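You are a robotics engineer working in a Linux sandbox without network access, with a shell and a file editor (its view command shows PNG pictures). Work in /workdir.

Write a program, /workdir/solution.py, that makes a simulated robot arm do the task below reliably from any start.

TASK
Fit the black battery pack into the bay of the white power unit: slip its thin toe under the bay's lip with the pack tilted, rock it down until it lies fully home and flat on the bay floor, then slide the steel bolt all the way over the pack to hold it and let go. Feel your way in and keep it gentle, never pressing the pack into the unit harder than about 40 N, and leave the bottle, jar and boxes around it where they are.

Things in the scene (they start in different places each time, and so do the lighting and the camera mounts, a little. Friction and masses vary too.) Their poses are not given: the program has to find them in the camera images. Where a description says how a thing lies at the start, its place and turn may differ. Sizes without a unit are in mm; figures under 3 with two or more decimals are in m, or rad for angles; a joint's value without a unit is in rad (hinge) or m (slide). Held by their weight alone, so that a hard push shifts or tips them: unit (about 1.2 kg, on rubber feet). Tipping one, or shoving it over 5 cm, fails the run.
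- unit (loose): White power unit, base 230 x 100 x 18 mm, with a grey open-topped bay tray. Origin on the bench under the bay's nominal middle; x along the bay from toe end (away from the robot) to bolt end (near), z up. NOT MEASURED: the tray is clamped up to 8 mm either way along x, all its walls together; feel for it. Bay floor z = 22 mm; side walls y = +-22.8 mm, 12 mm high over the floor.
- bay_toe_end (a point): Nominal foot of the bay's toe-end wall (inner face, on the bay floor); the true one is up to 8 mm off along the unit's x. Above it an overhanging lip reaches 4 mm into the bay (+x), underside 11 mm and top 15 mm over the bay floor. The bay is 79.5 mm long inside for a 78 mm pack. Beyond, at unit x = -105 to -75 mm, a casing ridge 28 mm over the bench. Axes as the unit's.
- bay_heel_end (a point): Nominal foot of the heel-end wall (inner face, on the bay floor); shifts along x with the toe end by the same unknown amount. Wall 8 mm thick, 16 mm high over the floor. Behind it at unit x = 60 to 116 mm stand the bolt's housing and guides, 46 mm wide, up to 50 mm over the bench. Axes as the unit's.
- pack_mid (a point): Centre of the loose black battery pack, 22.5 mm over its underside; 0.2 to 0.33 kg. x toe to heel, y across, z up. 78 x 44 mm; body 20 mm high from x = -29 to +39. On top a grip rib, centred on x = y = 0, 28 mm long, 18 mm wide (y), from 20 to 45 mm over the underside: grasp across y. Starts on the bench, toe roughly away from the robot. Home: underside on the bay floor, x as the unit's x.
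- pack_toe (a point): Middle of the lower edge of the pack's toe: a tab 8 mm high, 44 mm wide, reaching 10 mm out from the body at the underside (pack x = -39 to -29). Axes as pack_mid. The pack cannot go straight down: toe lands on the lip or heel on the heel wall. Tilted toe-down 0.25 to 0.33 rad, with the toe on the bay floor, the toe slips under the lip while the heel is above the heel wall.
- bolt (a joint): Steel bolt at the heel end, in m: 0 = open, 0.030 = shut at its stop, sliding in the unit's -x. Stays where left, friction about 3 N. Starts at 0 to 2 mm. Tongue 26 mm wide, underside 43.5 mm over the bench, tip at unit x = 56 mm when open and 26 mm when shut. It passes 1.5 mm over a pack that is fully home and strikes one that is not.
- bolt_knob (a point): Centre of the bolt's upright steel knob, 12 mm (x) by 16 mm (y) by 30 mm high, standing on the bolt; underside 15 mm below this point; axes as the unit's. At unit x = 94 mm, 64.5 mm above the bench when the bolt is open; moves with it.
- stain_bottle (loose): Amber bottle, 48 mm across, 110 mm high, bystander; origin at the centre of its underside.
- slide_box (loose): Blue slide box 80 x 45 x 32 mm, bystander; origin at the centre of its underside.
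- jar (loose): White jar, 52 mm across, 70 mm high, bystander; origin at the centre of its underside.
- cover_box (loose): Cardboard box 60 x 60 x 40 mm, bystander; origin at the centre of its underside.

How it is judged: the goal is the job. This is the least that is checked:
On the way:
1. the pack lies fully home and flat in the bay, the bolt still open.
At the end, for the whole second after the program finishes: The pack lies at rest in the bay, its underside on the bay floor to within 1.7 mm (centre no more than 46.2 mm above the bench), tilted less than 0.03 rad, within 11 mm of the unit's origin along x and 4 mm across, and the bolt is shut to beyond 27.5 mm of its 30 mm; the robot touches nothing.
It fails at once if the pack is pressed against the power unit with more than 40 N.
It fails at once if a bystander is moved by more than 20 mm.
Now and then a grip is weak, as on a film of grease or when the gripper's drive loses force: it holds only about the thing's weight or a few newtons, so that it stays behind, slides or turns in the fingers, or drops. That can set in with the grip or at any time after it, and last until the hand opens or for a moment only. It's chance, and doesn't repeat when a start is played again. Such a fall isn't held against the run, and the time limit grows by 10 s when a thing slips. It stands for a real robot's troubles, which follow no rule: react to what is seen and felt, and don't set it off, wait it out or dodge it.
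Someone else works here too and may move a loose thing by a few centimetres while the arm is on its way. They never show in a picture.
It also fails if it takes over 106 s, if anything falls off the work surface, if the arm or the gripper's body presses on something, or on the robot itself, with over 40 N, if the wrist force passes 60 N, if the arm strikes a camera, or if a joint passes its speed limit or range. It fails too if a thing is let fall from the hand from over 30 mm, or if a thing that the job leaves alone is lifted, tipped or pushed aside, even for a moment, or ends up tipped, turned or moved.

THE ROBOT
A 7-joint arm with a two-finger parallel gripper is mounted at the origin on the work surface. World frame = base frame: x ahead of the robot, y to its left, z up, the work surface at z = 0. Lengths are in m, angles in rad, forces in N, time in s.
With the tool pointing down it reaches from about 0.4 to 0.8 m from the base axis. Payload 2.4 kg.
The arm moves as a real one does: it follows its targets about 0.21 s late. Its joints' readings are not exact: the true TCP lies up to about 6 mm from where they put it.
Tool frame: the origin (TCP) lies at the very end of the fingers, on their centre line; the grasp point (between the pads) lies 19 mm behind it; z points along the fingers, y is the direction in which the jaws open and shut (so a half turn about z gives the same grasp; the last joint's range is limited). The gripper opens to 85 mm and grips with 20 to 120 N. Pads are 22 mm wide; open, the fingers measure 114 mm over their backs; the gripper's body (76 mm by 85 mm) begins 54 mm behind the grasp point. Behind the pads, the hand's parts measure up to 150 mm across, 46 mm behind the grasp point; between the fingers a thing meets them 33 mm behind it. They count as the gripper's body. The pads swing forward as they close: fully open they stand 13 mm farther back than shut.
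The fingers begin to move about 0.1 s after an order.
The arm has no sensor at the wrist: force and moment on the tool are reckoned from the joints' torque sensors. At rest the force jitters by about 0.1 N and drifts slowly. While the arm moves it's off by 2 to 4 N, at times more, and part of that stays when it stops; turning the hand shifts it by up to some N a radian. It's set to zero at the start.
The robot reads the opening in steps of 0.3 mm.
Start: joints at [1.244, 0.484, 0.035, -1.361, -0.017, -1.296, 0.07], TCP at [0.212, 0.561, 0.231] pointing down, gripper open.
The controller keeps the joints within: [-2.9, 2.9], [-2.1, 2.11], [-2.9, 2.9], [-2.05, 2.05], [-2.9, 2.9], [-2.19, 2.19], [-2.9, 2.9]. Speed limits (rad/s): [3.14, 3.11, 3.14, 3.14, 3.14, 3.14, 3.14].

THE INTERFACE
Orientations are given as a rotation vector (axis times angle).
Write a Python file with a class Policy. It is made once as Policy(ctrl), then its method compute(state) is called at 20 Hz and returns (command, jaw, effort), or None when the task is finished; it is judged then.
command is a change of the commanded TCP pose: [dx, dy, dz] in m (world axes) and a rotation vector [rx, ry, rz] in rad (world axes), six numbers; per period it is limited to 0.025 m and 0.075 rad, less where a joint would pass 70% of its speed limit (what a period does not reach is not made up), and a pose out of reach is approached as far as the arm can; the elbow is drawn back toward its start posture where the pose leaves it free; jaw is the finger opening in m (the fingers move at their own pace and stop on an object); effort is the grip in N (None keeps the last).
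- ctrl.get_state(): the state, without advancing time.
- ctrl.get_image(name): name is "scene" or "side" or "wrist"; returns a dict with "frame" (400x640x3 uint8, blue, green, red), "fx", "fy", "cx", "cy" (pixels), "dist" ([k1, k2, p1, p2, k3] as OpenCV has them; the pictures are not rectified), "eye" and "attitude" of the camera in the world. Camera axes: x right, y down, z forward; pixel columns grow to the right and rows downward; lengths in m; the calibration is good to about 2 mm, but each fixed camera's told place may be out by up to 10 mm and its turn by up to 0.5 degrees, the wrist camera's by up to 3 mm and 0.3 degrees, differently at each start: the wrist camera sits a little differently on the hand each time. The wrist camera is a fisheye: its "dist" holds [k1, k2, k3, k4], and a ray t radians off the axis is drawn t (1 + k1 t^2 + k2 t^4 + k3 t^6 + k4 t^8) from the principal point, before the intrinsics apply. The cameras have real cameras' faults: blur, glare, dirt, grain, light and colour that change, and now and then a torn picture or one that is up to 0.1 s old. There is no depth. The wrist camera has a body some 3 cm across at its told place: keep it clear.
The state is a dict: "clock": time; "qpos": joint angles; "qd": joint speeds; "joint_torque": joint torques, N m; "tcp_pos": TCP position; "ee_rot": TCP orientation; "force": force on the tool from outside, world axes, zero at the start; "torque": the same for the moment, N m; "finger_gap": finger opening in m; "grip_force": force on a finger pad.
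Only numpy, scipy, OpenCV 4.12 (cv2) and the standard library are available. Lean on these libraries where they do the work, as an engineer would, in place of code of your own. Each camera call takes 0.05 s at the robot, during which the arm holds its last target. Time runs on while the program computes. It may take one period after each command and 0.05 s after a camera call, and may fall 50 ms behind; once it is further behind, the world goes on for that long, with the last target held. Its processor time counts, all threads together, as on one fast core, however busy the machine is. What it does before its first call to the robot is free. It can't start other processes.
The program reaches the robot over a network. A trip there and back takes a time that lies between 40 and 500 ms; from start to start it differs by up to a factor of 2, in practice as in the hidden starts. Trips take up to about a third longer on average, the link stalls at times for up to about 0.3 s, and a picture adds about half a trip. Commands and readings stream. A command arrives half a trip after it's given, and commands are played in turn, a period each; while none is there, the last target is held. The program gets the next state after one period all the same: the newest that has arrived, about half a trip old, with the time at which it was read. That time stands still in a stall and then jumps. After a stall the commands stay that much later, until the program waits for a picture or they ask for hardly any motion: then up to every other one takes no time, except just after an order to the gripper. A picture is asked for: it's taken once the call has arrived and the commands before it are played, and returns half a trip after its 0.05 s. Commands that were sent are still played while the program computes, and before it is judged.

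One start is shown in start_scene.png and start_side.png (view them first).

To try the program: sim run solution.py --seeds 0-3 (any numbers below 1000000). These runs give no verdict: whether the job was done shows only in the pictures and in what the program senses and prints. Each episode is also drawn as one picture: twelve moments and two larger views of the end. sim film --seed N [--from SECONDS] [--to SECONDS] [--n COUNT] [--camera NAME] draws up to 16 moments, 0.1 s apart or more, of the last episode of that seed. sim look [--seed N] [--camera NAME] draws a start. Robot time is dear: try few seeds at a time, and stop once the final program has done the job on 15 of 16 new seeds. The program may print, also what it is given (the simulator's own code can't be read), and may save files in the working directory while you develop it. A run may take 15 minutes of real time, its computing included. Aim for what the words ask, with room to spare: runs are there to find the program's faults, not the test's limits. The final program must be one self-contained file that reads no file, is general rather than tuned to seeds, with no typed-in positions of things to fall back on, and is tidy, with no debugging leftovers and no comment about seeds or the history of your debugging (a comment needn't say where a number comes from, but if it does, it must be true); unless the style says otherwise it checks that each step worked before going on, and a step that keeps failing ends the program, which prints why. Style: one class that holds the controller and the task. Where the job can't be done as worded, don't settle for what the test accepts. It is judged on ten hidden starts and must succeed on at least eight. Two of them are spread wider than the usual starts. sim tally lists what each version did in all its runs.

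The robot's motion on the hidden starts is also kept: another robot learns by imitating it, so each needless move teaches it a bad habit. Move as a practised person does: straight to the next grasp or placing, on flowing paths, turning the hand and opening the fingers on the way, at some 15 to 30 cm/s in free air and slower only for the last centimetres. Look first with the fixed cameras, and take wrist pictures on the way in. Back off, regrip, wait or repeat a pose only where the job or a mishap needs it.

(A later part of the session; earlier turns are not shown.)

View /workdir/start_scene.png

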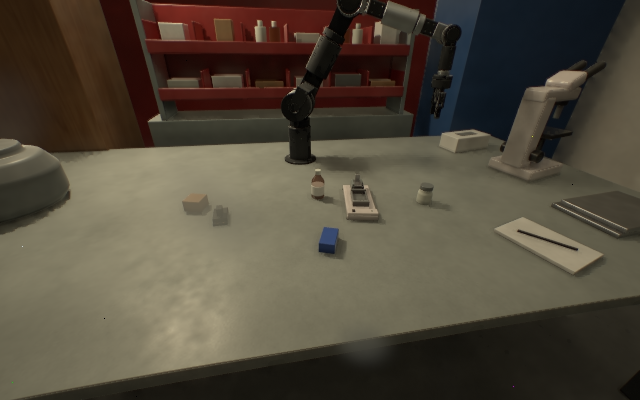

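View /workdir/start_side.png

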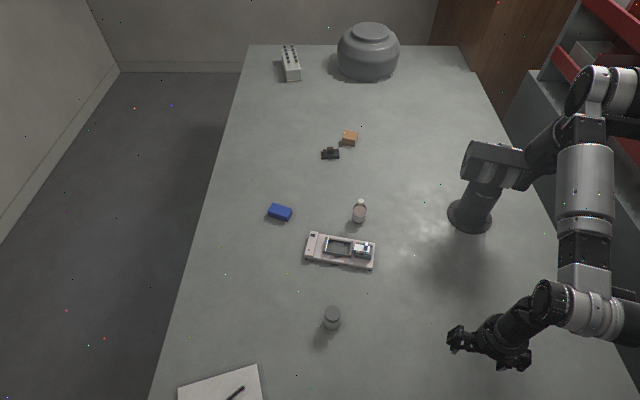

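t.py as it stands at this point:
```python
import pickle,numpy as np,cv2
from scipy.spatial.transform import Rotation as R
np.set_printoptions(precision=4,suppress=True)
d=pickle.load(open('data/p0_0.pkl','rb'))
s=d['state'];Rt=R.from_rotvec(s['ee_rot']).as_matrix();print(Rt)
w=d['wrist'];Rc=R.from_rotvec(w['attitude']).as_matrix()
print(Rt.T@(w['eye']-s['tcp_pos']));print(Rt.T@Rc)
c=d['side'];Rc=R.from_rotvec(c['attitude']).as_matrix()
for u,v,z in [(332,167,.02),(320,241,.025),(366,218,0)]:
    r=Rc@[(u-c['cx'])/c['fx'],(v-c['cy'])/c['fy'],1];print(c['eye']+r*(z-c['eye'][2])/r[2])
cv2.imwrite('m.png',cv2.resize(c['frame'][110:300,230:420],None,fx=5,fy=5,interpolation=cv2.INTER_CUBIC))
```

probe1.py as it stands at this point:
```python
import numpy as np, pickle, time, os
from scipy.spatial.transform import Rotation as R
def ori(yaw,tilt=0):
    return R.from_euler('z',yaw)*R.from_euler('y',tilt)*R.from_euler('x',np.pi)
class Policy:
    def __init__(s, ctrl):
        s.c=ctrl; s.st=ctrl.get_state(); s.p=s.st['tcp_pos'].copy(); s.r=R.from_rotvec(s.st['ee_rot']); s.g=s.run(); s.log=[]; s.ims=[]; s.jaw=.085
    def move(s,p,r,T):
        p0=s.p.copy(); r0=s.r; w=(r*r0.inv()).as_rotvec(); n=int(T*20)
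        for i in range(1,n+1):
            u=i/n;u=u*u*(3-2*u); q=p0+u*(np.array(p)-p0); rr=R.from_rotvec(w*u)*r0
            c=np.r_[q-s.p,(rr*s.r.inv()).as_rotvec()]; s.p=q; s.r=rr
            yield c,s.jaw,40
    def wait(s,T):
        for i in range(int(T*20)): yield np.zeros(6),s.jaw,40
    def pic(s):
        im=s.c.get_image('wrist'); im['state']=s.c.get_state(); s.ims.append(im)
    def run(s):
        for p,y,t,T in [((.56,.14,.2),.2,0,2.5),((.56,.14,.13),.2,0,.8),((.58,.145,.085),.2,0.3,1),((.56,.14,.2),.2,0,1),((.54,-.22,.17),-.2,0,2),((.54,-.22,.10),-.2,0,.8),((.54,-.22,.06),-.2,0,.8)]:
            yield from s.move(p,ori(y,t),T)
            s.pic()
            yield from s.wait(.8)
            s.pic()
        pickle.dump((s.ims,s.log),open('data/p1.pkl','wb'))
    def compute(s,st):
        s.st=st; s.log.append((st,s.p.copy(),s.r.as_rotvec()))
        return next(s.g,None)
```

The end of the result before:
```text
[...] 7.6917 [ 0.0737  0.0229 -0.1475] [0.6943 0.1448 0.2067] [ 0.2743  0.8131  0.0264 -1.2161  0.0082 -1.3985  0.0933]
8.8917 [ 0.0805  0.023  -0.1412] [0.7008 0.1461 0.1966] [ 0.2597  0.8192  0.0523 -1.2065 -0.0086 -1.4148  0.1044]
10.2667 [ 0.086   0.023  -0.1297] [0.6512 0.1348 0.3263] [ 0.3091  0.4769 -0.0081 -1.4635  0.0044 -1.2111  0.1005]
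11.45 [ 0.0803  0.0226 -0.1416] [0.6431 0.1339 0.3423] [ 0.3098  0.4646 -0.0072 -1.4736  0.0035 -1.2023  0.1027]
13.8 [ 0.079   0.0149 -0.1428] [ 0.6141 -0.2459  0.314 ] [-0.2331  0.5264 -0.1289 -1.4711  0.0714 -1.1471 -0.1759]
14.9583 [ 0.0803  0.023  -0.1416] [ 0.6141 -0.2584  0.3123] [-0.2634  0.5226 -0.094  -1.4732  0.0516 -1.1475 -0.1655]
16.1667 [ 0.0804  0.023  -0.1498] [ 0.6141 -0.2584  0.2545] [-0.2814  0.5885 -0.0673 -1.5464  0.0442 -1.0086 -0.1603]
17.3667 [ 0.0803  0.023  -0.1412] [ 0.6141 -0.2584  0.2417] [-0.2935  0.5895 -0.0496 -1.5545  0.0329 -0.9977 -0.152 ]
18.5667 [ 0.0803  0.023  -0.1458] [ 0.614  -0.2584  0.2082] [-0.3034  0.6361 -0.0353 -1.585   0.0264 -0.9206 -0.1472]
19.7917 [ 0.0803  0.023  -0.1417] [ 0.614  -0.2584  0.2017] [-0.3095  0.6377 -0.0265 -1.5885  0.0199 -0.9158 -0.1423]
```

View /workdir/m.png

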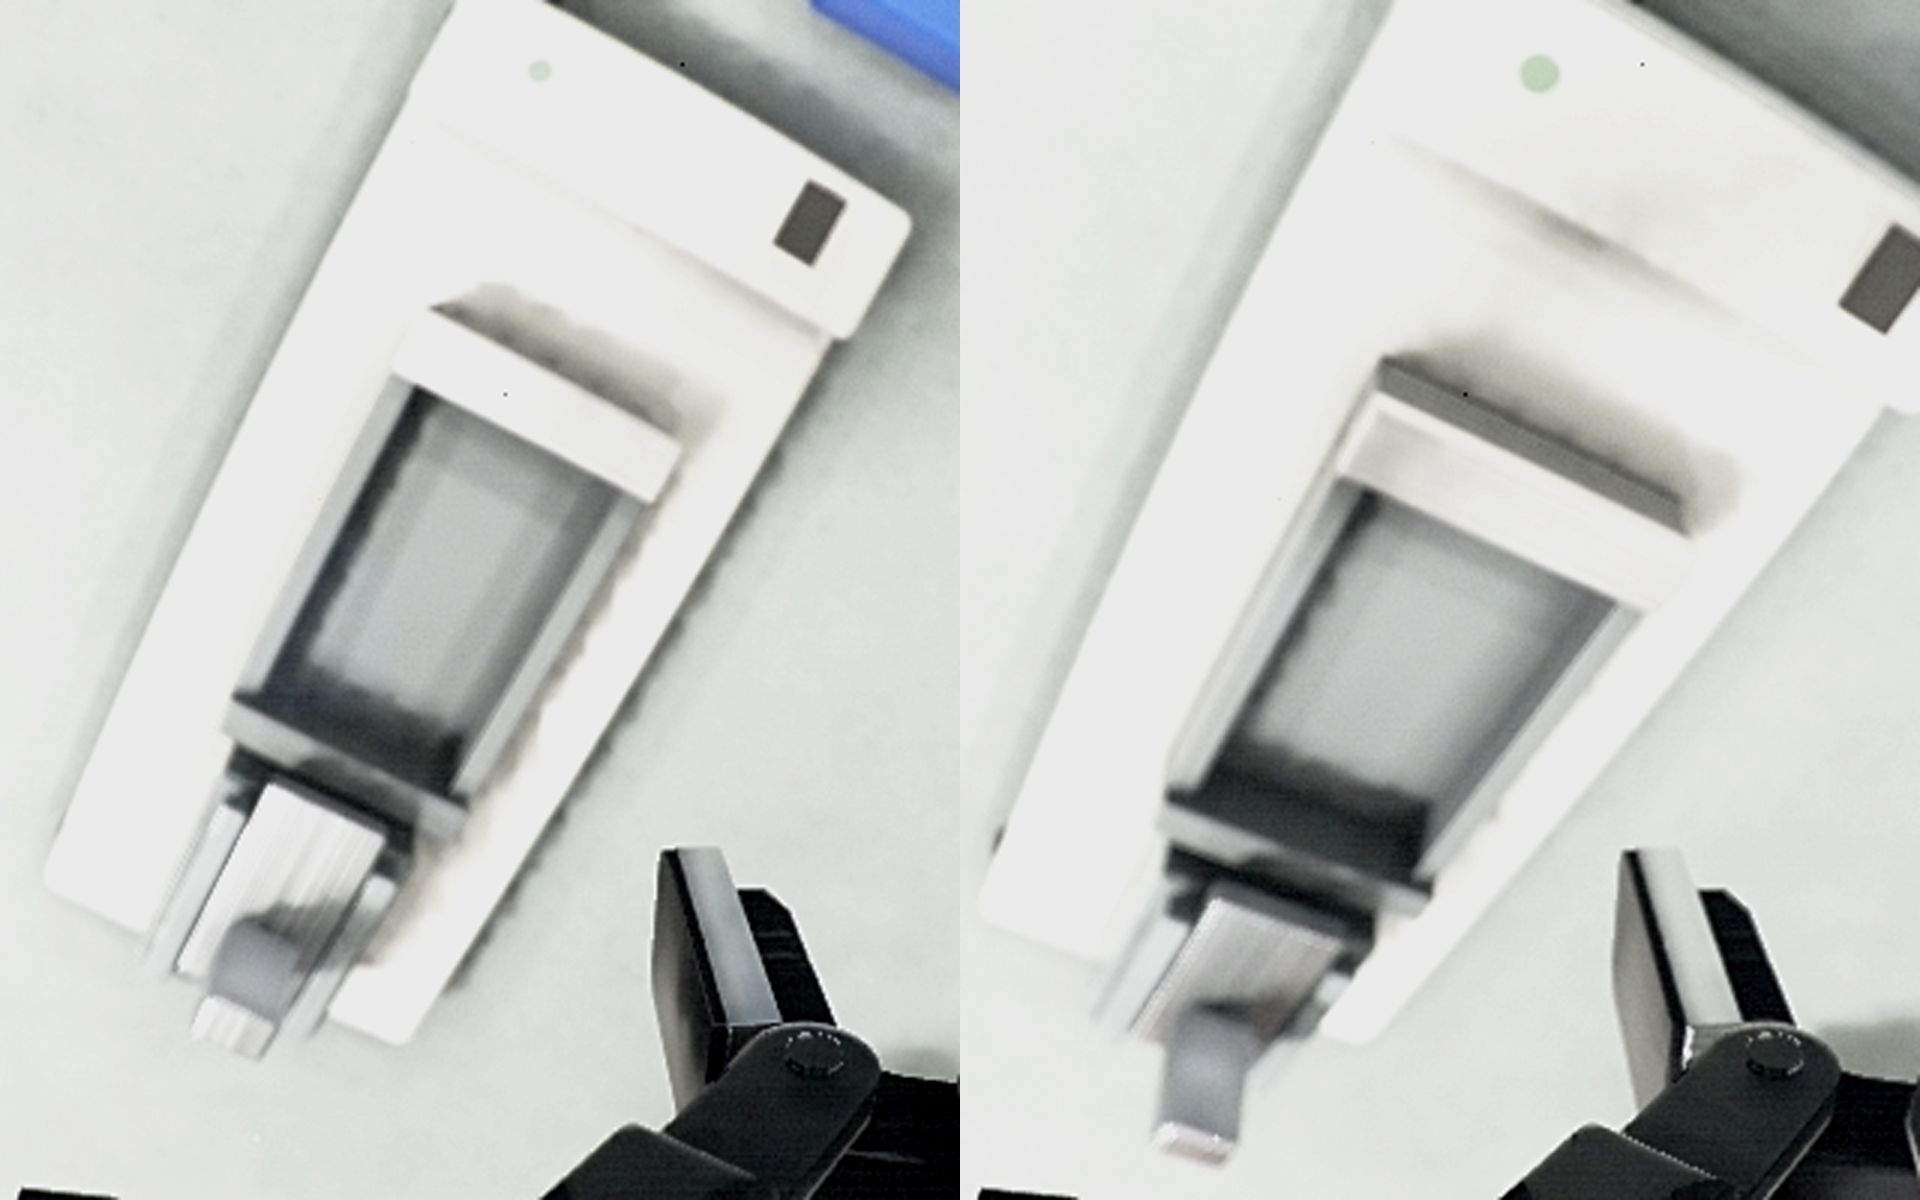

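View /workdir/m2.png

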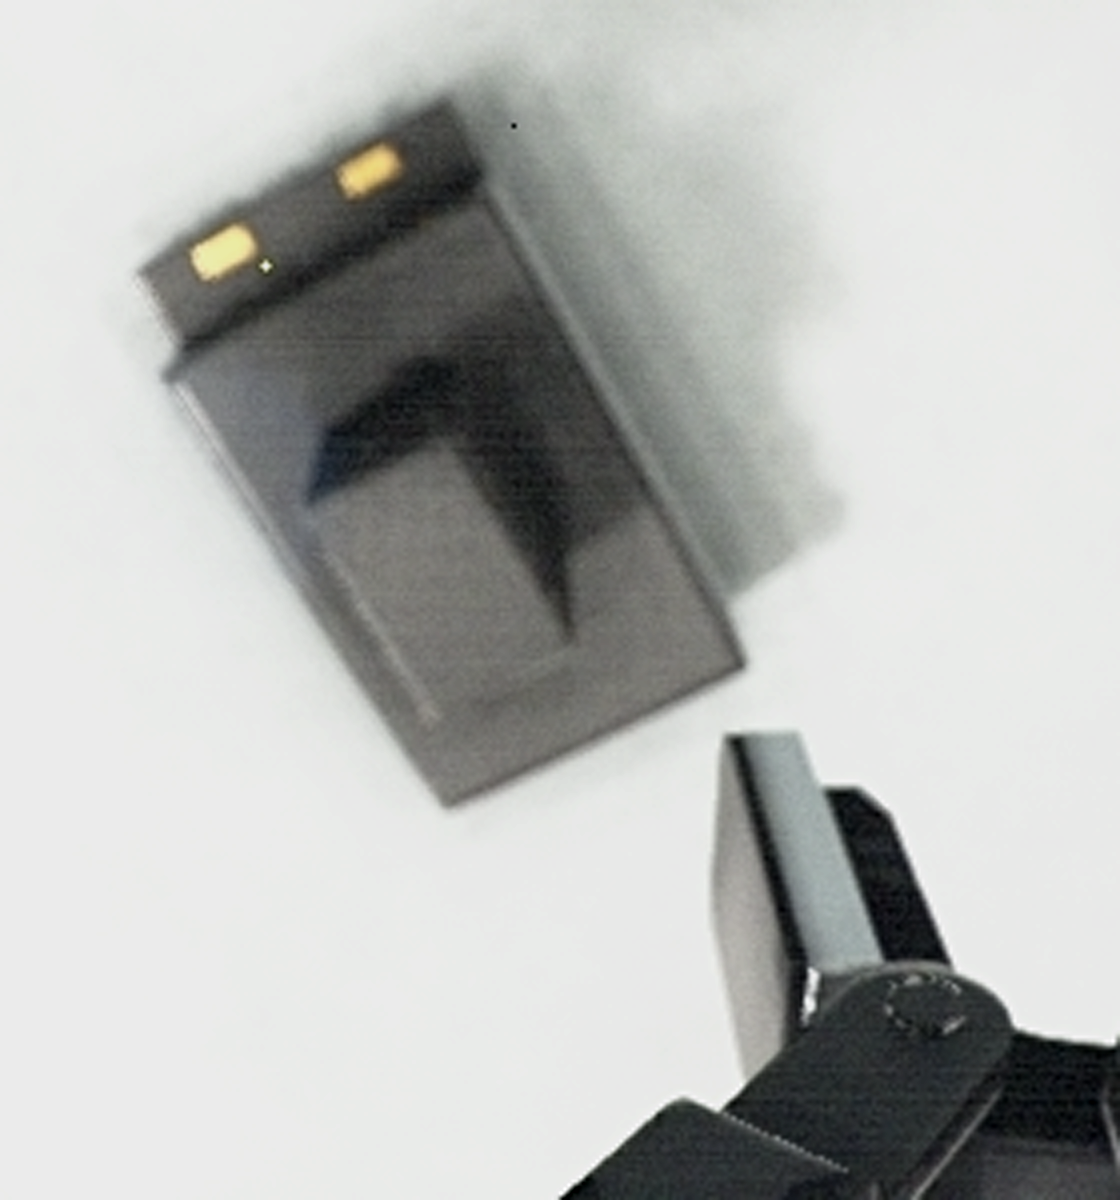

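```bash
cd /workdir; cat > meas.py <<'E'
import pickle,cv2,numpy as np
from scipy.spatial.transform import Rotation as R
from scipy.optimize import least_squares
np.set_printoptions(precision=4,suppress=True,linewidth=200)
ims,log=pickle.load(open('data/p1.pkl','rb'))
def proj(im,P):
    Rc=R.from_rotvec(im['attitude']).as_matrix();q=(P-im['eye'])@Rc
    K=np.array([[im['fx'],0,im['cx']],[0,im['fy'],im['cy']],[0,0,1]])
    return cv2.fisheye.projectPoints(q.reshape(1,-1,3),np.zeros(3),np.zeros(3),K,im['dist'])[0].reshape(-1,2)
def ray(im,uv):
    K=np.array([[im['fx'],0,im['cx']],[0,im['fy'],im['cy']],[0,0,1]])
    n=cv2.fisheye.undistortPoints(np.array(uv,float).reshape(1,-1,2),K,im['dist']).reshape(-1,2)
    return np.c_[n,np.ones(len(n))]@R.from_rotvec(im['attitude']).as_matrix().T
def onz(im,uv,z):
    r=ray(im,uv);return im['eye']+r*((z-im['eye'][2])/r[:,2])[:,None]
a=lambda *p:(np.array(p)+.5)/3-.5+[160,0]
P=onz(ims[3],a((432,307),(682,445),(655,503),(390,368)),.037);print(P)
Q=onz(ims[3],a((45,880),(405,1048)),.018);print(Q,np.linalg.norm(Q[0]-Q[1]))
c=P.mean(0);u=Q.mean(0)-c;u[2]=0;print(np.linalg.norm(u));u/=np.linalg.norm(u);v=np.cross([0,0,1],u)
o=Q.mean(0)-.115*u;o[2]=0
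print(o,np.arctan2(u[1],u[0]))
def top(im,z,o,u,v,xr,yr,s=.0002):
    X,Y=np.meshgrid(np.arange(*xr,s),np.arange(yr,-yr,-s))
    P=o+X[...,None]*u+Y[...,None]*v+[0,0,z]
    m=proj(im,P.reshape(-1,3)).reshape(*X.shape,2).astype('f4')
    f=cv2.remap(im['frame'],m,None,cv2.INTER_CUBIC);f=np.clip((f-30.)*1.6,0,255).astype('uint8')
    for x in np.arange(-130,131,10):
        i=int((x/1000-xr[0])/s);cv2.line(f,(i,0),(i,12),(0,0,255));cv2.putText(f,str(x),(i-10,25),0,.4,(0,0,255))
    for y in np.arange(-50,51,10):
        i=int((yr-y/1000)/s);cv2.line(f,(0,i),(12,i),(0,0,255));cv2.putText(f,str(y),(14,i+4),0,.4,(0,0,255))
    return f
cv2.imwrite('m.png',np.vstack([top(ims[3],z,o,u,v,(-.13,.13),.06) for z in (.028,.036)]))
E
python3 meas.py
```

View /workdir/m.png

```text
[[0.6217 0.1379 0.037 ]
 [0.6056 0.0859 0.037 ]
 [0.5933 0.0884 0.037 ]
 [0.6089 0.1434 0.037 ]]
[[0.4689 0.2065 0.018 ]
 [0.4396 0.1112 0.018 ]] 0.09978946352147555
0.1596249987984895
[0.5646 0.1265 0.    ] 2.8562216500047652
```

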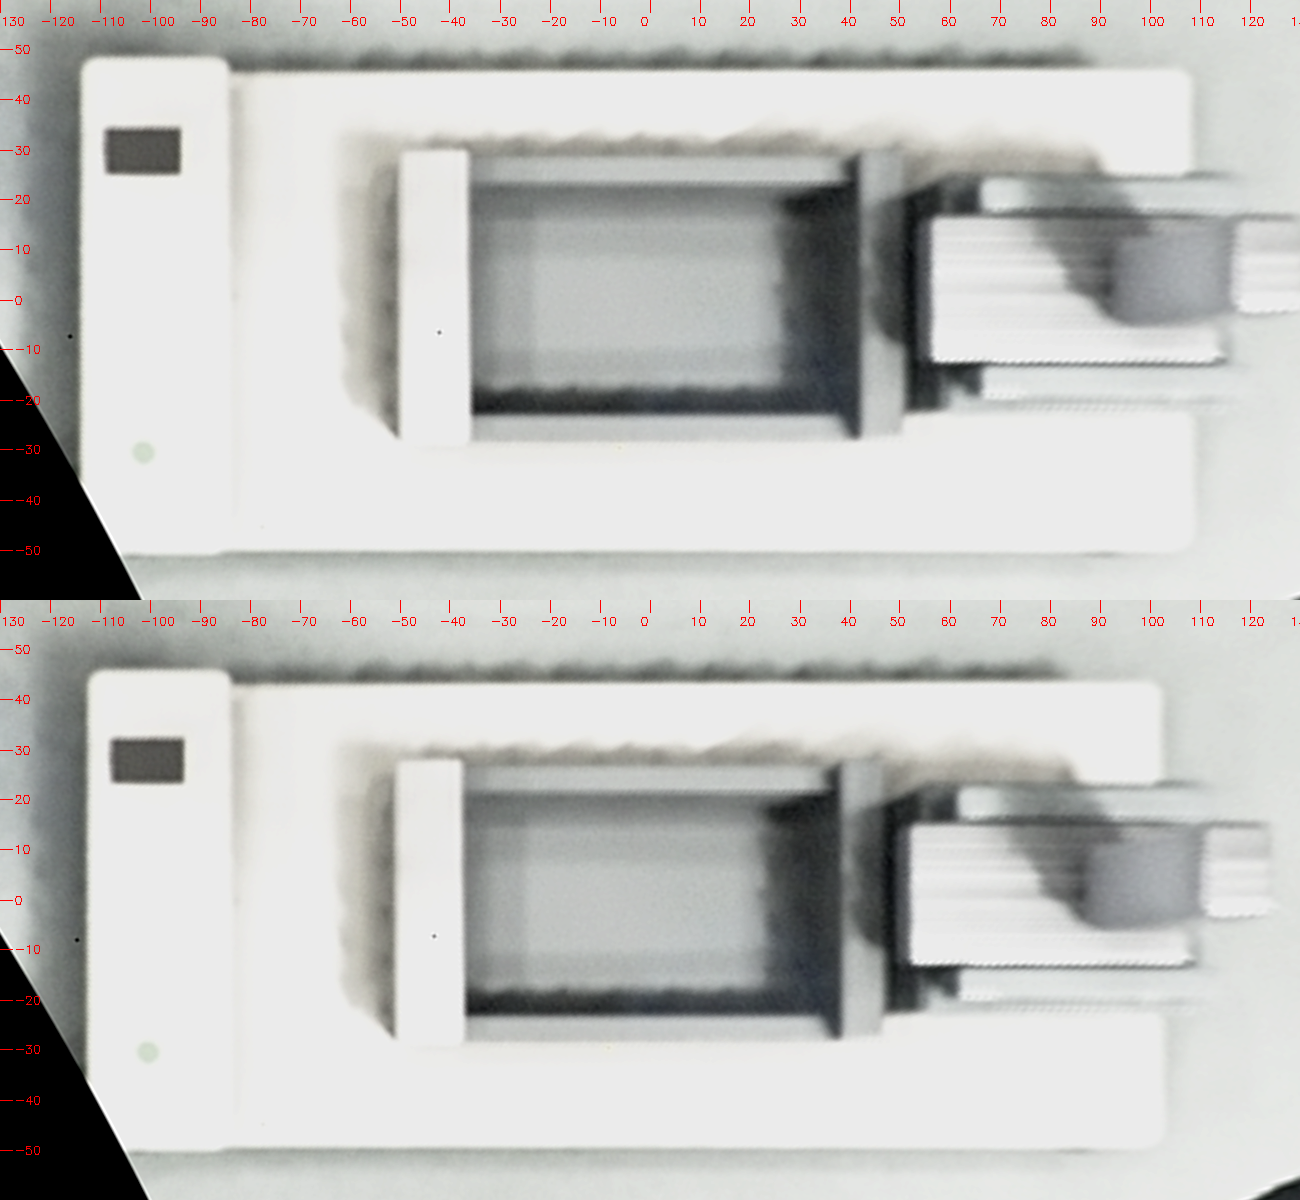

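```bash
cd /workdir; cat > vis.py <<'E'
import itertools
from types import SimpleNamespace

import cv2
import numpy as np
from scipy.ndimage import gaussian_filter1d, uniform_filter1d
from scipy.spatial.transform import Rotation, Slerp

cv2.setNumThreads(1)
MM = 1e-3

# Box models in mm: x0, x1, y0, y1, z0, z1, the slide the box rides on, and its tone against
# the bench (-1 dark, +1 light). The pack's origin is the middle of its underside.
FIXED, TRAY, BOLT = 0, 1, 2
PACK_BOXES = [
    (-39, -29, -22, 22, 0, 8, FIXED, -1),             # toe
    (-35.5, -31.5, -14.5, -7.5, 8, 8.3, FIXED, -1),   # contacts
    (-35.5, -31.5, 7.5, 14.5, 8, 8.3, FIXED, -1),
    (-29, 39, -22, 22, 0, 20, FIXED, -1),             # body
    (-14, 14, -9, 9, 20, 45, FIXED, -1),              # grip rib
]
UNIT_BOXES = [
    (-105, 125, -50, 50, 3, 18, FIXED, 0.4),          # base
    (-105, -75, -50, 50, 18, 28, FIXED, 0.4),         # ridge
    (-99, -85, 25.5, 34.5, 28, 28.8, FIXED, -1),      # switch
    (-39.75, 39.75, -22.8, 22.8, 18, 22, TRAY, -0.7),  # bay floor
    (-39.75, 39.75, -28.8, -22.8, 18, 34, TRAY, -0.5),  # side walls
    (-39.75, 39.75, 22.8, 28.8, 18, 34, TRAY, -0.5),
    (-49.75, -39.75, -28.8, 28.8, 18, 33, TRAY, -0.5),  # toe wall
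    (-49.75, -35.75, -28.8, 28.8, 33, 37, TRAY, 0),   # lip
    (39.75, 47.75, -28.8, 28.8, 18, 38, TRAY, -0.5),  # heel wall
    (60, 116, -23, 23, 18, 43, FIXED, -0.3),          # bolt housing
    (68, 116, -20, -14, 43, 50, FIXED, 0),            # guides
    (68, 116, 14, 20, 43, 50, FIXED, 0),
    (56, 108, -13, 13, 43.5, 49.5, BOLT, 0),          # tongue
    (88, 100, -8, 8, 49.5, 79.5, BOLT, 0),            # knob
]


def pose(position=(0, 0, 0), rotvec=(0, 0, 0)):
    """4 x 4 transform from a position and a rotation vector."""
    t = np.eye(4)
    t[:3, :3] = cv2.Rodrigues(np.array(rotvec, float))[0]
    t[:3, 3] = position
    return t


def apply(t, points):
    return np.asarray(points) @ t[:3, :3].T + t[:3, 3]


def turn_between(a, b):
    """Rotation vector, in world axes, that turns pose a into pose b."""
    return Rotation.from_matrix(b[:3, :3] @ a[:3, :3].T).as_rotvec()


def yaw_of(t):
    return np.arctan2(t[1, 0], t[0, 0])


def build_model(boxes, step):
    """Boxes in m, and points about `step` apart on their convex edges."""
    table = np.array(boxes, float)
    lo, hi = table[:, 0:6:2] * MM, table[:, 1:6:2] * MM
    slide = table[:, 6].astype(int)
    rows = []
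    for b, along, up1, up2 in itertools.product(range(len(lo)), range(3), (0, 1), (0, 1)):
        size = hi[b] - lo[b]
        if size[along] < 3 * MM:
            continue
        a1, a2 = (along + 1) % 3, (along + 2) % 3
        n1, n2 = np.eye(3)[a1] * (2 * up1 - 1), np.eye(3)[a2] * (2 * up2 - 1)
        count = max(1, round(size[along] / step) - 1)
        for k in range(count):
            p = (lo[b] + hi[b] + n1 * size + n2 * size) / 2
            p[along] = lo[b, along] + size[along] * (k + 1) / (count + 1)
            beside = p + 0.1 * MM * np.array([n1 - n2, n2 - n1])[:, None]
            if not ((beside > lo) & (beside < hi)).all(2).any():
                rows.append((p, np.eye(3)[along], n1, n2, size[a2], size[a1], slide[b], b))
    columns = map(np.array, zip(*rows))
    edges = dict(zip(("point", "tangent", "n1", "n2", "width1", "width2", "rides", "box"), columns))
    return SimpleNamespace(lo=lo, hi=hi, slide=slide, tone=table[:, 7], **edges)


PACK = build_model(PACK_BOXES, 2.5 * MM)
UNIT = build_model(UNIT_BOXES, 4 * MM)


def thing(model, t, tray=0.0, bolt=0.0):
    """A model at pose t, with its sliding parts moved."""
    shift = np.outer([0, tray, -bolt], [1, 0, 0])
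    return SimpleNamespace(model=model, pose=t, tray=tray, bolt=bolt, shift=shift, support=0.0,
                           lo=model.lo + shift[model.slide], hi=model.hi + shift[model.slide])


def hidden_by(solid, points, eye):
    """Which of the world points does the solid hide from the eye?"""
    back = np.linalg.inv(solid.pose)
    start = apply(back, points)[:, None].astype(np.float32)
    ray = (apply(back, eye) - start + 1e-9).astype(np.float32)
    near, far = (solid.lo + 0.05 * MM - start) / ray, (solid.hi - 0.05 * MM - start) / ray
    enter, leave = np.minimum(near, far).max(2), np.maximum(near, far).min(2)
    return ((enter < leave) & (leave > 0) & (enter < 1)).any(1)


def project(view, points):
    q = apply(view.from_world, points)
    return q[..., :2] / q[..., 2:] * view.focal + view.centre


def visible_edges(view, obj, others=()):
    """Indices of the model's edge points that show as a distinct line in the view."""
    m = obj.model
    local = m.point + obj.shift[m.rides]
    sight = apply(np.linalg.inv(obj.pose), view.eye) - local
    scale = view.focal / (sight ** 2).sum(1)
    face1 = (sight * m.n1).sum(1) * m.width1 * scale
    face2 = (sight * m.n2).sum(1) * m.width2 * scale
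    outline = face1 * face2 < 0
    flush = np.minimum(m.width1, m.width2) < MM
    crease = np.minimum(face1, face2) > np.where(flush, 0, 5)
    index = np.flatnonzero(outline | crease)
    for solid in (obj, *others, *view.hand):
        index = index[~hidden_by(solid, apply(obj.pose, local[index]), view.eye)]
    return index


def edge_offsets(view, pixels, normals, reach):
    """Signed distance along each normal to the likeliest image edge, and that edge's strength."""
    steps = np.arange(-reach - 1.5, reach + 2, 0.5)
    tangents = normals[:, ::-1] * [1, -1]
    grid = (pixels[:, None, None] + steps[:, None] * normals[:, None, None]
            + np.arange(-2, 3)[:, None, None] * tangents[:, None, None]).astype(np.float32)
    profile = cv2.remap(view.gray, grid.reshape(len(pixels), -1, 2), None, cv2.INTER_LINEAR,
                        borderValue=np.nan).reshape(grid.shape[:3]).mean(1)
    inside = np.isfinite(profile).all(1)
    slope = 2 * np.abs(gaussian_filter1d(np.nan_to_num(profile), 1.6, axis=1, order=1,
                                         mode="nearest"))
    before, here, after = slope[:, :-2], slope[:, 1:-1], slope[:, 2:]
    at = steps[1:-1]
    peak = (here > before) & (here >= after) & (np.abs(at) <= reach) & inside[:, None]
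    merit = peak * here * np.exp(-(at / reach) ** 2)
    pick = np.arange(len(pixels)), merit.argmax(1)
    bend = np.minimum(before[pick] - 2 * here[pick] + after[pick], -1e-6)
    offset = at[pick[1]] + np.clip(0.25 * (before[pick] - after[pick]) / bend, -0.25, 0.25)
    return offset, here[pick] * peak[pick], inside


def fit_edges(view, obj, sigma, reaches, others=(), prior=None):
    """Fit the model's edges to the picture.

    sigma: how far the thing may be from `prior` (default: from where it is now) in x, y, z, roll,
    pitch, yaw (own axes), tray and bolt. The result's `support` is the share of its visible
    edges that lie on image edges.
    """
    m, prior, sigma = obj.model, prior or obj, np.asarray(sigma, float)
    support = 0.0
    for k, reach in enumerate(reaches):
        if k in (0, 2):
            index = visible_edges(view, obj, others)
        if len(index) < 20:
            return thing(m, obj.pose, obj.tray, obj.bolt)
        local = m.point[index] + obj.shift[m.rides[index]]
        to_camera = view.from_world @ obj.pose
        q = apply(to_camera, local)
        pixels = q[:, :2] / q[:, 2:] * view.focal + view.centre
        # Pixel motion per metre that a point moves along the model's axes.
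        flow = (view.focal / q[:, 2, None, None]
                * (to_camera[:2, :3] - (q[:, :2] / q[:, 2:])[:, :, None] * to_camera[2, :3]))
        tangents = np.einsum("nij,nj->ni", flow, m.tangent[index])
        normals = tangents[:, ::-1] * [1, -1] / np.linalg.norm(tangents, axis=1, keepdims=True)
        offset, strength, inside = edge_offsets(view, pixels, normals, reach)
        g = np.einsum("ni,nij->nj", normals, flow)
        jac = np.c_[g, np.cross(local, g), g[:, 0] * (m.rides[index] == TRAY),
                    -g[:, 0] * (m.rides[index] == BOLT)]
        drift = np.linalg.inv(prior.pose) @ obj.pose
        drift = np.r_[drift[:3, 3], turn_between(np.eye(4), drift), obj.tray - prior.tray,
                      obj.bolt - prior.bolt]
        trust = strength ** 2 / (strength ** 2 + (2 * view.faint) ** 2)
        step = np.zeros(8)
        for spread in (reach / 2, reach / 3, reach / 4, reach / 4):
            weight = 0.5 * trust / (1 + ((offset - jac @ step) / spread) ** 2) ** 2
            step = np.linalg.solve(jac.T * weight @ jac + np.diag(sigma ** -2),
                                   jac.T @ (weight * offset) - drift / sigma ** 2)
        obj = thing(m, obj.pose @ pose(step[:3], step[3:6]), obj.tray + step[6], obj.bolt + step[7])
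        on_edge = (np.abs(offset - jac @ step) < 1.0) & (strength > view.faint)
        support = on_edge.sum() / max(inside.sum(), 40)
    obj.support = support
    obj.dbg = (index, pixels, normals, offset - jac @ step, strength, g, inside)
    return obj


def search(view, start, half, yaws, cell, others=()):
    """Best template match of a thing lying flat, within `half` (x, y) of where `start` lies.

    The picture is mapped onto a level plane through the thing, where a shift of the thing is a
    shift of its template. Returns (score, thing).
    """
    m, centre = start.model, start.pose[:3, 3]
    level = centre[2] + 15 * MM
    rim = int((np.linalg.norm(m.point[:, :2], axis=1).max() + 20 * MM) / cell)
    nx, ny = (np.asarray(half) / cell).astype(int) + rim
    x, y = np.meshgrid(np.arange(-nx, nx + 1) * cell, np.arange(-ny, ny + 1) * cell)
    plane = np.dstack([x + centre[0], y + centre[1], np.full_like(x, level)])
    value = cv2.remap(view.value, project(view, plane).astype(np.float32), None, cv2.INTER_LINEAR,
                      borderValue=np.nan)
    seen = np.isfinite(value)
    if not seen.any():
        return 0.0, start
    value = cv2.GaussianBlur(value - np.median(value[seen]), (5, 5), 0.8)
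    slope = cv2.Sobel(value, -1, 1, 0, scale=1 / 8) + 1j * cv2.Sobel(value, -1, 0, 1, scale=1 / 8)
    direction = slope ** 2 / (np.abs(slope) ** 2 + 0.04 ** 2)
    maps = np.nan_to_num(np.dstack([direction.real, direction.imag, np.clip(value, -1, 0.5)]))

    def to_cells(points):
        ray = points - view.eye
        hit = view.eye + ray * (level - view.eye[2]) / ray[..., 2:]
        return (hit[..., :2] - centre[:2]) / cell + rim

    corners = np.array(list(itertools.product((0, 1), repeat=3)))
    best = (-np.inf, start)
    for yaw in yaws:
        obj = thing(m, pose(centre, (0, 0, yaw)), start.tray, start.bolt)
        index = visible_edges(view, obj, others)
        points = apply(obj.pose, m.point[index] + obj.shift[m.rides[index]])
        cells = to_cells(points)
        along = (to_cells(points + MM * m.tangent[index] @ obj.pose[:3, :3].T) - cells) @ [1, 1j]
        lines = np.zeros((2 * rim + 1, 2 * rim + 1), complex)
        column, row = np.clip(np.rint(cells).astype(int), 0, 2 * rim).T
        np.add.at(lines, (row, column), -(along / np.abs(along)) ** 2 / max(len(index), 1))
        tone = np.zeros(lines.shape, np.float32)
        for lo, hi, shade in zip(obj.lo, obj.hi, m.tone):
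            outline = to_cells(apply(obj.pose, lo + corners * (hi - lo)))
            cv2.fillConvexPoly(tone, cv2.convexHull(np.rint(outline).astype(np.int32)), shade)
        around = cv2.dilate(np.uint8(tone != 0), np.ones((7, 7), np.uint8)) > 0
        tone[around] -= tone[around].mean()
        template = np.dstack([lines.real, lines.imag, tone / np.abs(tone).sum()])
        scores = cv2.matchTemplate(maps.astype(np.float32), template.astype(np.float32),
                                   cv2.TM_CCORR)
        _, score, _, (column, row) = cv2.minMaxLoc(scores)
        if score > best[0]:
            place = centre + np.array([column + rim - nx, row + rim - ny, 0]) * cell
            best = score, thing(m, pose(place, (0, 0, yaw)), start.tray, start.bolt)
    return best


def make_view(shot, maps={}):
    """Rectify a picture to a pinhole view."""
    focal, size = shot["fx"], (800, 480)
    centre = (np.array(size) - 1) / 2
    if focal not in maps:
        told = np.array([[shot["fx"], 0, shot["cx"]], [0, shot["fy"], shot["cy"]], [0, 0, 1]])
        ideal = np.array([[focal, 0, centre[0]], [0, focal, centre[1]], [0, 0, 1]])
        lens = cv2.fisheye if len(shot["dist"]) == 4 else cv2
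        maps[focal] = lens.initUndistortRectifyMap(told, np.asarray(shot["dist"], float),
                                                   np.eye(3), ideal, size, cv2.CV_32FC1)
    gray = cv2.cvtColor(shot["frame"], cv2.COLOR_BGR2GRAY)
    value = np.log(cv2.medianBlur(shot["frame"].max(2), 3) + np.float32(8))
    grain = np.median(np.abs(cv2.Laplacian(gray[::2, ::2], cv2.CV_32F))) / 3
    gray, value = (cv2.remap(a.astype(np.float32), *maps[focal], cv2.INTER_LINEAR,
                             borderValue=np.nan) for a in (gray, value))
    return SimpleNamespace(gray=gray, value=value, focal=focal, centre=centre, hand=(),
                           faint=0.7 + 0.4 * grain, eye=np.asarray(shot["eye"]),
                           from_world=np.linalg.inv(pose(shot["eye"], shot["attitude"])))
E
cat > dbg.py <<'E'
import numpy as np,cv2
def overlay(view,objs,k=3,pad=25,size=None):
    g=np.nan_to_num(view.gray)
    P=np.vstack([o.dbg[1] for o in objs if hasattr(o,'dbg')] or [np.array([[0,0],[800,480]])])
    lo=np.clip(P.min(0)-pad,0,[780,460]).astype(int);hi=np.clip(P.max(0)+pad,20,[800,480]).astype(int)
    c=g[lo[1]:hi[1],lo[0]:hi[0]]
    if size:k=min(size[0]/c.shape[1],size[1]/c.shape[0])
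    c=np.clip(c/np.percentile(c,99),0,1)**.75*255
    f=cv2.cvtColor(cv2.resize(c,None,fx=k,fy=k,interpolation=cv2.INTER_CUBIC).clip(0,255).astype('uint8'),cv2.COLOR_GRAY2BGR)
    for o in objs:
        if not hasattr(o,'dbg'):continue
        _,px,n,r,s,_,ins=o.dbg
        for p,ri,si in zip(px,r,s):
            q=((p-lo+.5)*k-.5)
            cv2.circle(f,tuple(np.rint(q*16).astype(int)),20,(0,200,0) if abs(ri)<1 and si>view.faint else (0,0,255),-1,cv2.LINE_AA,4)
    if size:
        o=np.zeros((size[1],size[0],3),'uint8');f=f[:size[1],:size[0]];o[:f.shape[0],:f.shape[1]]=f;f=o
    return f
def tile(fs,n):
    while len(fs)%n:fs=fs+[np.zeros_like(fs[0])]
    return np.vstack([np.hstack(fs[i:i+n]) for i in range(0,len(fs),n)])
def edge_res(objs):
    acc={}
    for o in objs:
        m=o.model;idx,px,n,r,s,g,ins=o.dbg
        for i,ri,si,gi in zip(idx,r,s,g):
            if si<2:continue
            key=(m.box[i],tuple((m.n1[i]+m.n2[i]).astype(int).tolist()))
            nn=(m.n1[i]+m.n2[i])*[1,1,0]
            d=gi@nn
            acc.setdefault(key,[]).append((ri/d*1000,si))
    for k in sorted(acc):
        a=np.array(acc[k])
        if len(a)>=4: print(k,len(a),'out mm %.2f mad %.2f str %.1f'%(np.median(a[:,0]),np.median(abs(a[:,0]-np.median(a[:,0]))),np.median(a[:,1])))
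E
cat > t.py <<'E'
from vis import *;from dbg import *;import pickle,time
np.set_printoptions(precision=4,suppress=True,linewidth=200)
ims,log=pickle.load(open('data/p1.pkl','rb'))
fs=[];U=[];P=[]
for i in (1,3,5,9,11,13):
    t=time.time();v=make_view(ims[i]);t1=time.time()
    if i<8:
        s,o=search(v,thing(UNIT,pose((.55,.15,0))),(.07,.07),np.pi-.2+np.arange(-.3,.31,.06),.002);t2=time.time()
        o=fit_edges(v,o,[.02,.02,.006,.008,.008,.1,.006,.002],(6,4,3,2,2));U.append(o)
    else:
        s,o=search(v,thing(PACK,pose((.55,-.2,0))),(.07,.07),np.pi+np.arange(-.6,.61,.1),.002);t2=time.time()
        o=fit_edges(v,o,[.02,.02,.006,.008,.008,.1,.006,.002],(6,4,3,2,2));P.append(o)
    print(i,'%.2f %.2f'%(s,o.support),o.pose[:3,3],Rotation.from_matrix(o.pose[:3,:3]).as_euler('xyz'),'%.4f %.4f'%(o.tray,o.bolt),v.faint,np.diff([t,t1,t2,time.time()]))
    fs.append(overlay(v,[o],size=(640,700)))
cv2.imwrite('m.png',tile(fs,3));edge_res(U);edge_res(P)
E
OMP_NUM_THREADS=1 python3 t.py
```

View /workdir/m.png

```text
1 0.48 0.56 [0.5734 0.1242 0.0002] [-0.0029  0.0004  2.8677] -0.0014 -0.0002 0.9666667 [0.0298 0.1221 0.0139]
3 0.49 0.26 [ 0.5722  0.1218 -0.0002] [-0.0001 -0.0005  2.8935] 0.0020 -0.0005 0.9666667 [0.0132 0.0742 0.0136]
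5 0.47 0.48 [ 0.5704  0.1246 -0.0011] [-0.004  -0.0008  2.8599] 0.0008 -0.0003 0.8333333 [0.0146 0.0833 0.0125]
9 0.76 0.43 [ 0.5455 -0.2421  0.0009] [ 0.0001  0.0004 -2.9148] 0.0000 0.0000 0.9666667 [0.0132 0.041  0.0055]
11 0.75 0.51 [ 0.5464 -0.2454 -0.0006] [-0.0002  0.001  -2.8418] 0.0000 0.0000 0.8333333 [0.012  0.0442 0.0078]
13 0.70 0.33 [ 0.5455 -0.2438  0.0003] [-0.0006  0.0005 -2.96  ] 0.0000 0.0000 0.8333333 [0.0149 0.0479 0.008 ]
(np.int64(0), (-1, 0, -1)) 16 out mm 0.01 mad 0.10 str 3.7
(np.int64(0), (0, -1, -1)) 49 out mm 0.59 mad 0.43 str 7.7
(np.int64(0), (0, -1, 1)) 35 out mm 0.80 mad 0.32 str 13.1
(np.int64(0), (0, 1, 1)) 132 out mm -0.06 mad 0.35 str 10.6
(np.int64(0), (1, 0, 1)) 25 out mm -0.32 mad 0.33 str 4.1
(np.int64(1), (-1, 0, 1)) 39 out mm -0.08 mad 0.32 str 27.0
(np.int64(1), (0, -1, 1)) 12 out mm -0.15 mad 0.09 str 11.2
(np.int64(1), (0, 1, 1)) 21 out mm -0.03 mad 0.09 str 20.2
(np.int64(1), (1, 0, 1)) 6 out mm -0.83 mad 0.05 str 2.6
(np.int64(2), (0, -1, 1)) 6 out mm -0.71 mad 0.12 str 30.2
(np.int64(2), (0, 1, 1)) 4 out mm 0.73 mad 0.12 str 29.4
(np.int64(4), (0, -1, 1)) 21 out mm -0.48 mad 0.19 str 6.1
(np.int64(4), (0, 1, 1)) 36 out mm 0.06 mad 0.18 str 22.4
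(np.int64(5), (0, -1, 1)) 22 out mm 0.13 mad 0.14 str 13.4
(np.int64(5), (0, 1, 1)) 48 out mm -0.70 mad 0.44 str 10.0
(np.int64(6), (-1, 1, 0)) 4 out mm -0.13 mad 0.43 str 3.3
(np.int64(8), (-1, 0, 1)) 19 out mm 0.75 mad 0.73 str 3.7
(np.int64(8), (1, 0, 1)) 31 out mm 0.04 mad 0.13 str 9.8
(np.int64(9), (-1, 0, 1)) 7 out mm 0.13 mad 0.72 str 4.8
(np.int64(9), (-1, 1, 0)) 6 out mm -0.01 mad 0.20 str 9.0
(np.int64(9), (0, -1, 1)) 9 out mm -1.00 mad 0.09 str 4.0
(np.int64(9), (0, 1, 1)) 13 out mm -1.24 mad 0.14 str 6.8
(np.int64(9), (1, -1, 0)) 4 out mm -0.26 mad 0.20 str 2.7
(np.int64(10), (0, 1, 1)) 25 out mm -0.29 mad 0.59 str 11.4
(np.int64(11), (0, 1, 1)) 19 out mm -0.20 mad 0.62 str 12.6
(np.int64(12), (-1, 0, -1)) 10 out mm -0.07 mad 0.10 str 24.6
(np.int64(12), (0, -1, -1)) 20 out mm -0.12 mad 1.05 str 16.6
(np.int64(12), (0, 1, 1)) 32 out mm 0.21 mad 0.54 str 10.0
(np.int64(13), (-1, 0, 1)) 4 out mm -0.77 mad 0.21 str 6.2
(np.int64(13), (-1, 1, 0)) 17 out mm -0.03 mad 0.52 str 10.7
(np.int64(13), (1, -1, 0)) 7 out mm -0.08 mad 0.21 str 5.9
(np.int64(0), (-1, -1, 0)) 4 out mm -0.38 mad 0.57 str 15.8
(np.int64(0), (-1, 0, -1)) 47 out mm 0.02 mad 0.39 str 13.4
(np.int64(0), (0, -1, 1)) 4 out mm -0.26 mad 0.37 str 7.1
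(np.int64(0), (0, 1, -1)) 5 out mm 0.66 mad 0.27 str 8.1
(np.int64(1), (1, 0, 1)) 5 out mm 1.05 mad 0.09 str 4.3
(np.int64(2), (1, 0, 1)) 5 out mm -0.16 mad 0.11 str 4.9
(np.int64(3), (-1, -1, 0)) 9 out mm 0.14 mad 0.53 str 4.4
(np.int64(3), (-1, 0, 1)) 28 out mm -0.49 mad 0.21 str 7.8
(np.int64(3), (-1, 1, 0)) 4 out mm 0.71 mad 0.28 str 3.1
(np.int64(3), (0, -1, 1)) 43 out mm 0.19 mad 0.59 str 14.0
(np.int64(3), (0, 1, -1)) 59 out mm 0.08 mad 0.52 str 2.8
(np.int64(3), (1, 0, 1)) 43 out mm -0.01 mad 0.37 str 17.3
(np.int64(3), (1, 1, 0)) 13 out mm 0.01 mad 0.03 str 21.3
(np.int64(4), (-1, -1, 0)) 19 out mm 0.64 mad 0.13 str 5.7
(np.int64(4), (-1, 0, 1)) 16 out mm -0.42 mad 0.27 str 9.2
(np.int64(4), (0, -1, 1)) 8 out mm 0.33 mad 0.28 str 6.2
(np.int64(4), (0, 1, 1)) 8 out mm 0.20 mad 0.60 str 3.3
(np.int64(4), (1, 0, 1)) 11 out mm -0.06 mad 0.27 str 3.3
(np.int64(4), (1, 1, 0)) 8 out mm -1.04 mad 0.09 str 4.6
/workdir/vis.py:212: RuntimeWarning: invalid value encountered in divide
  direction = slope ** 2 / (np.abs(slope) ** 2 + 0.04 ** 2)
```

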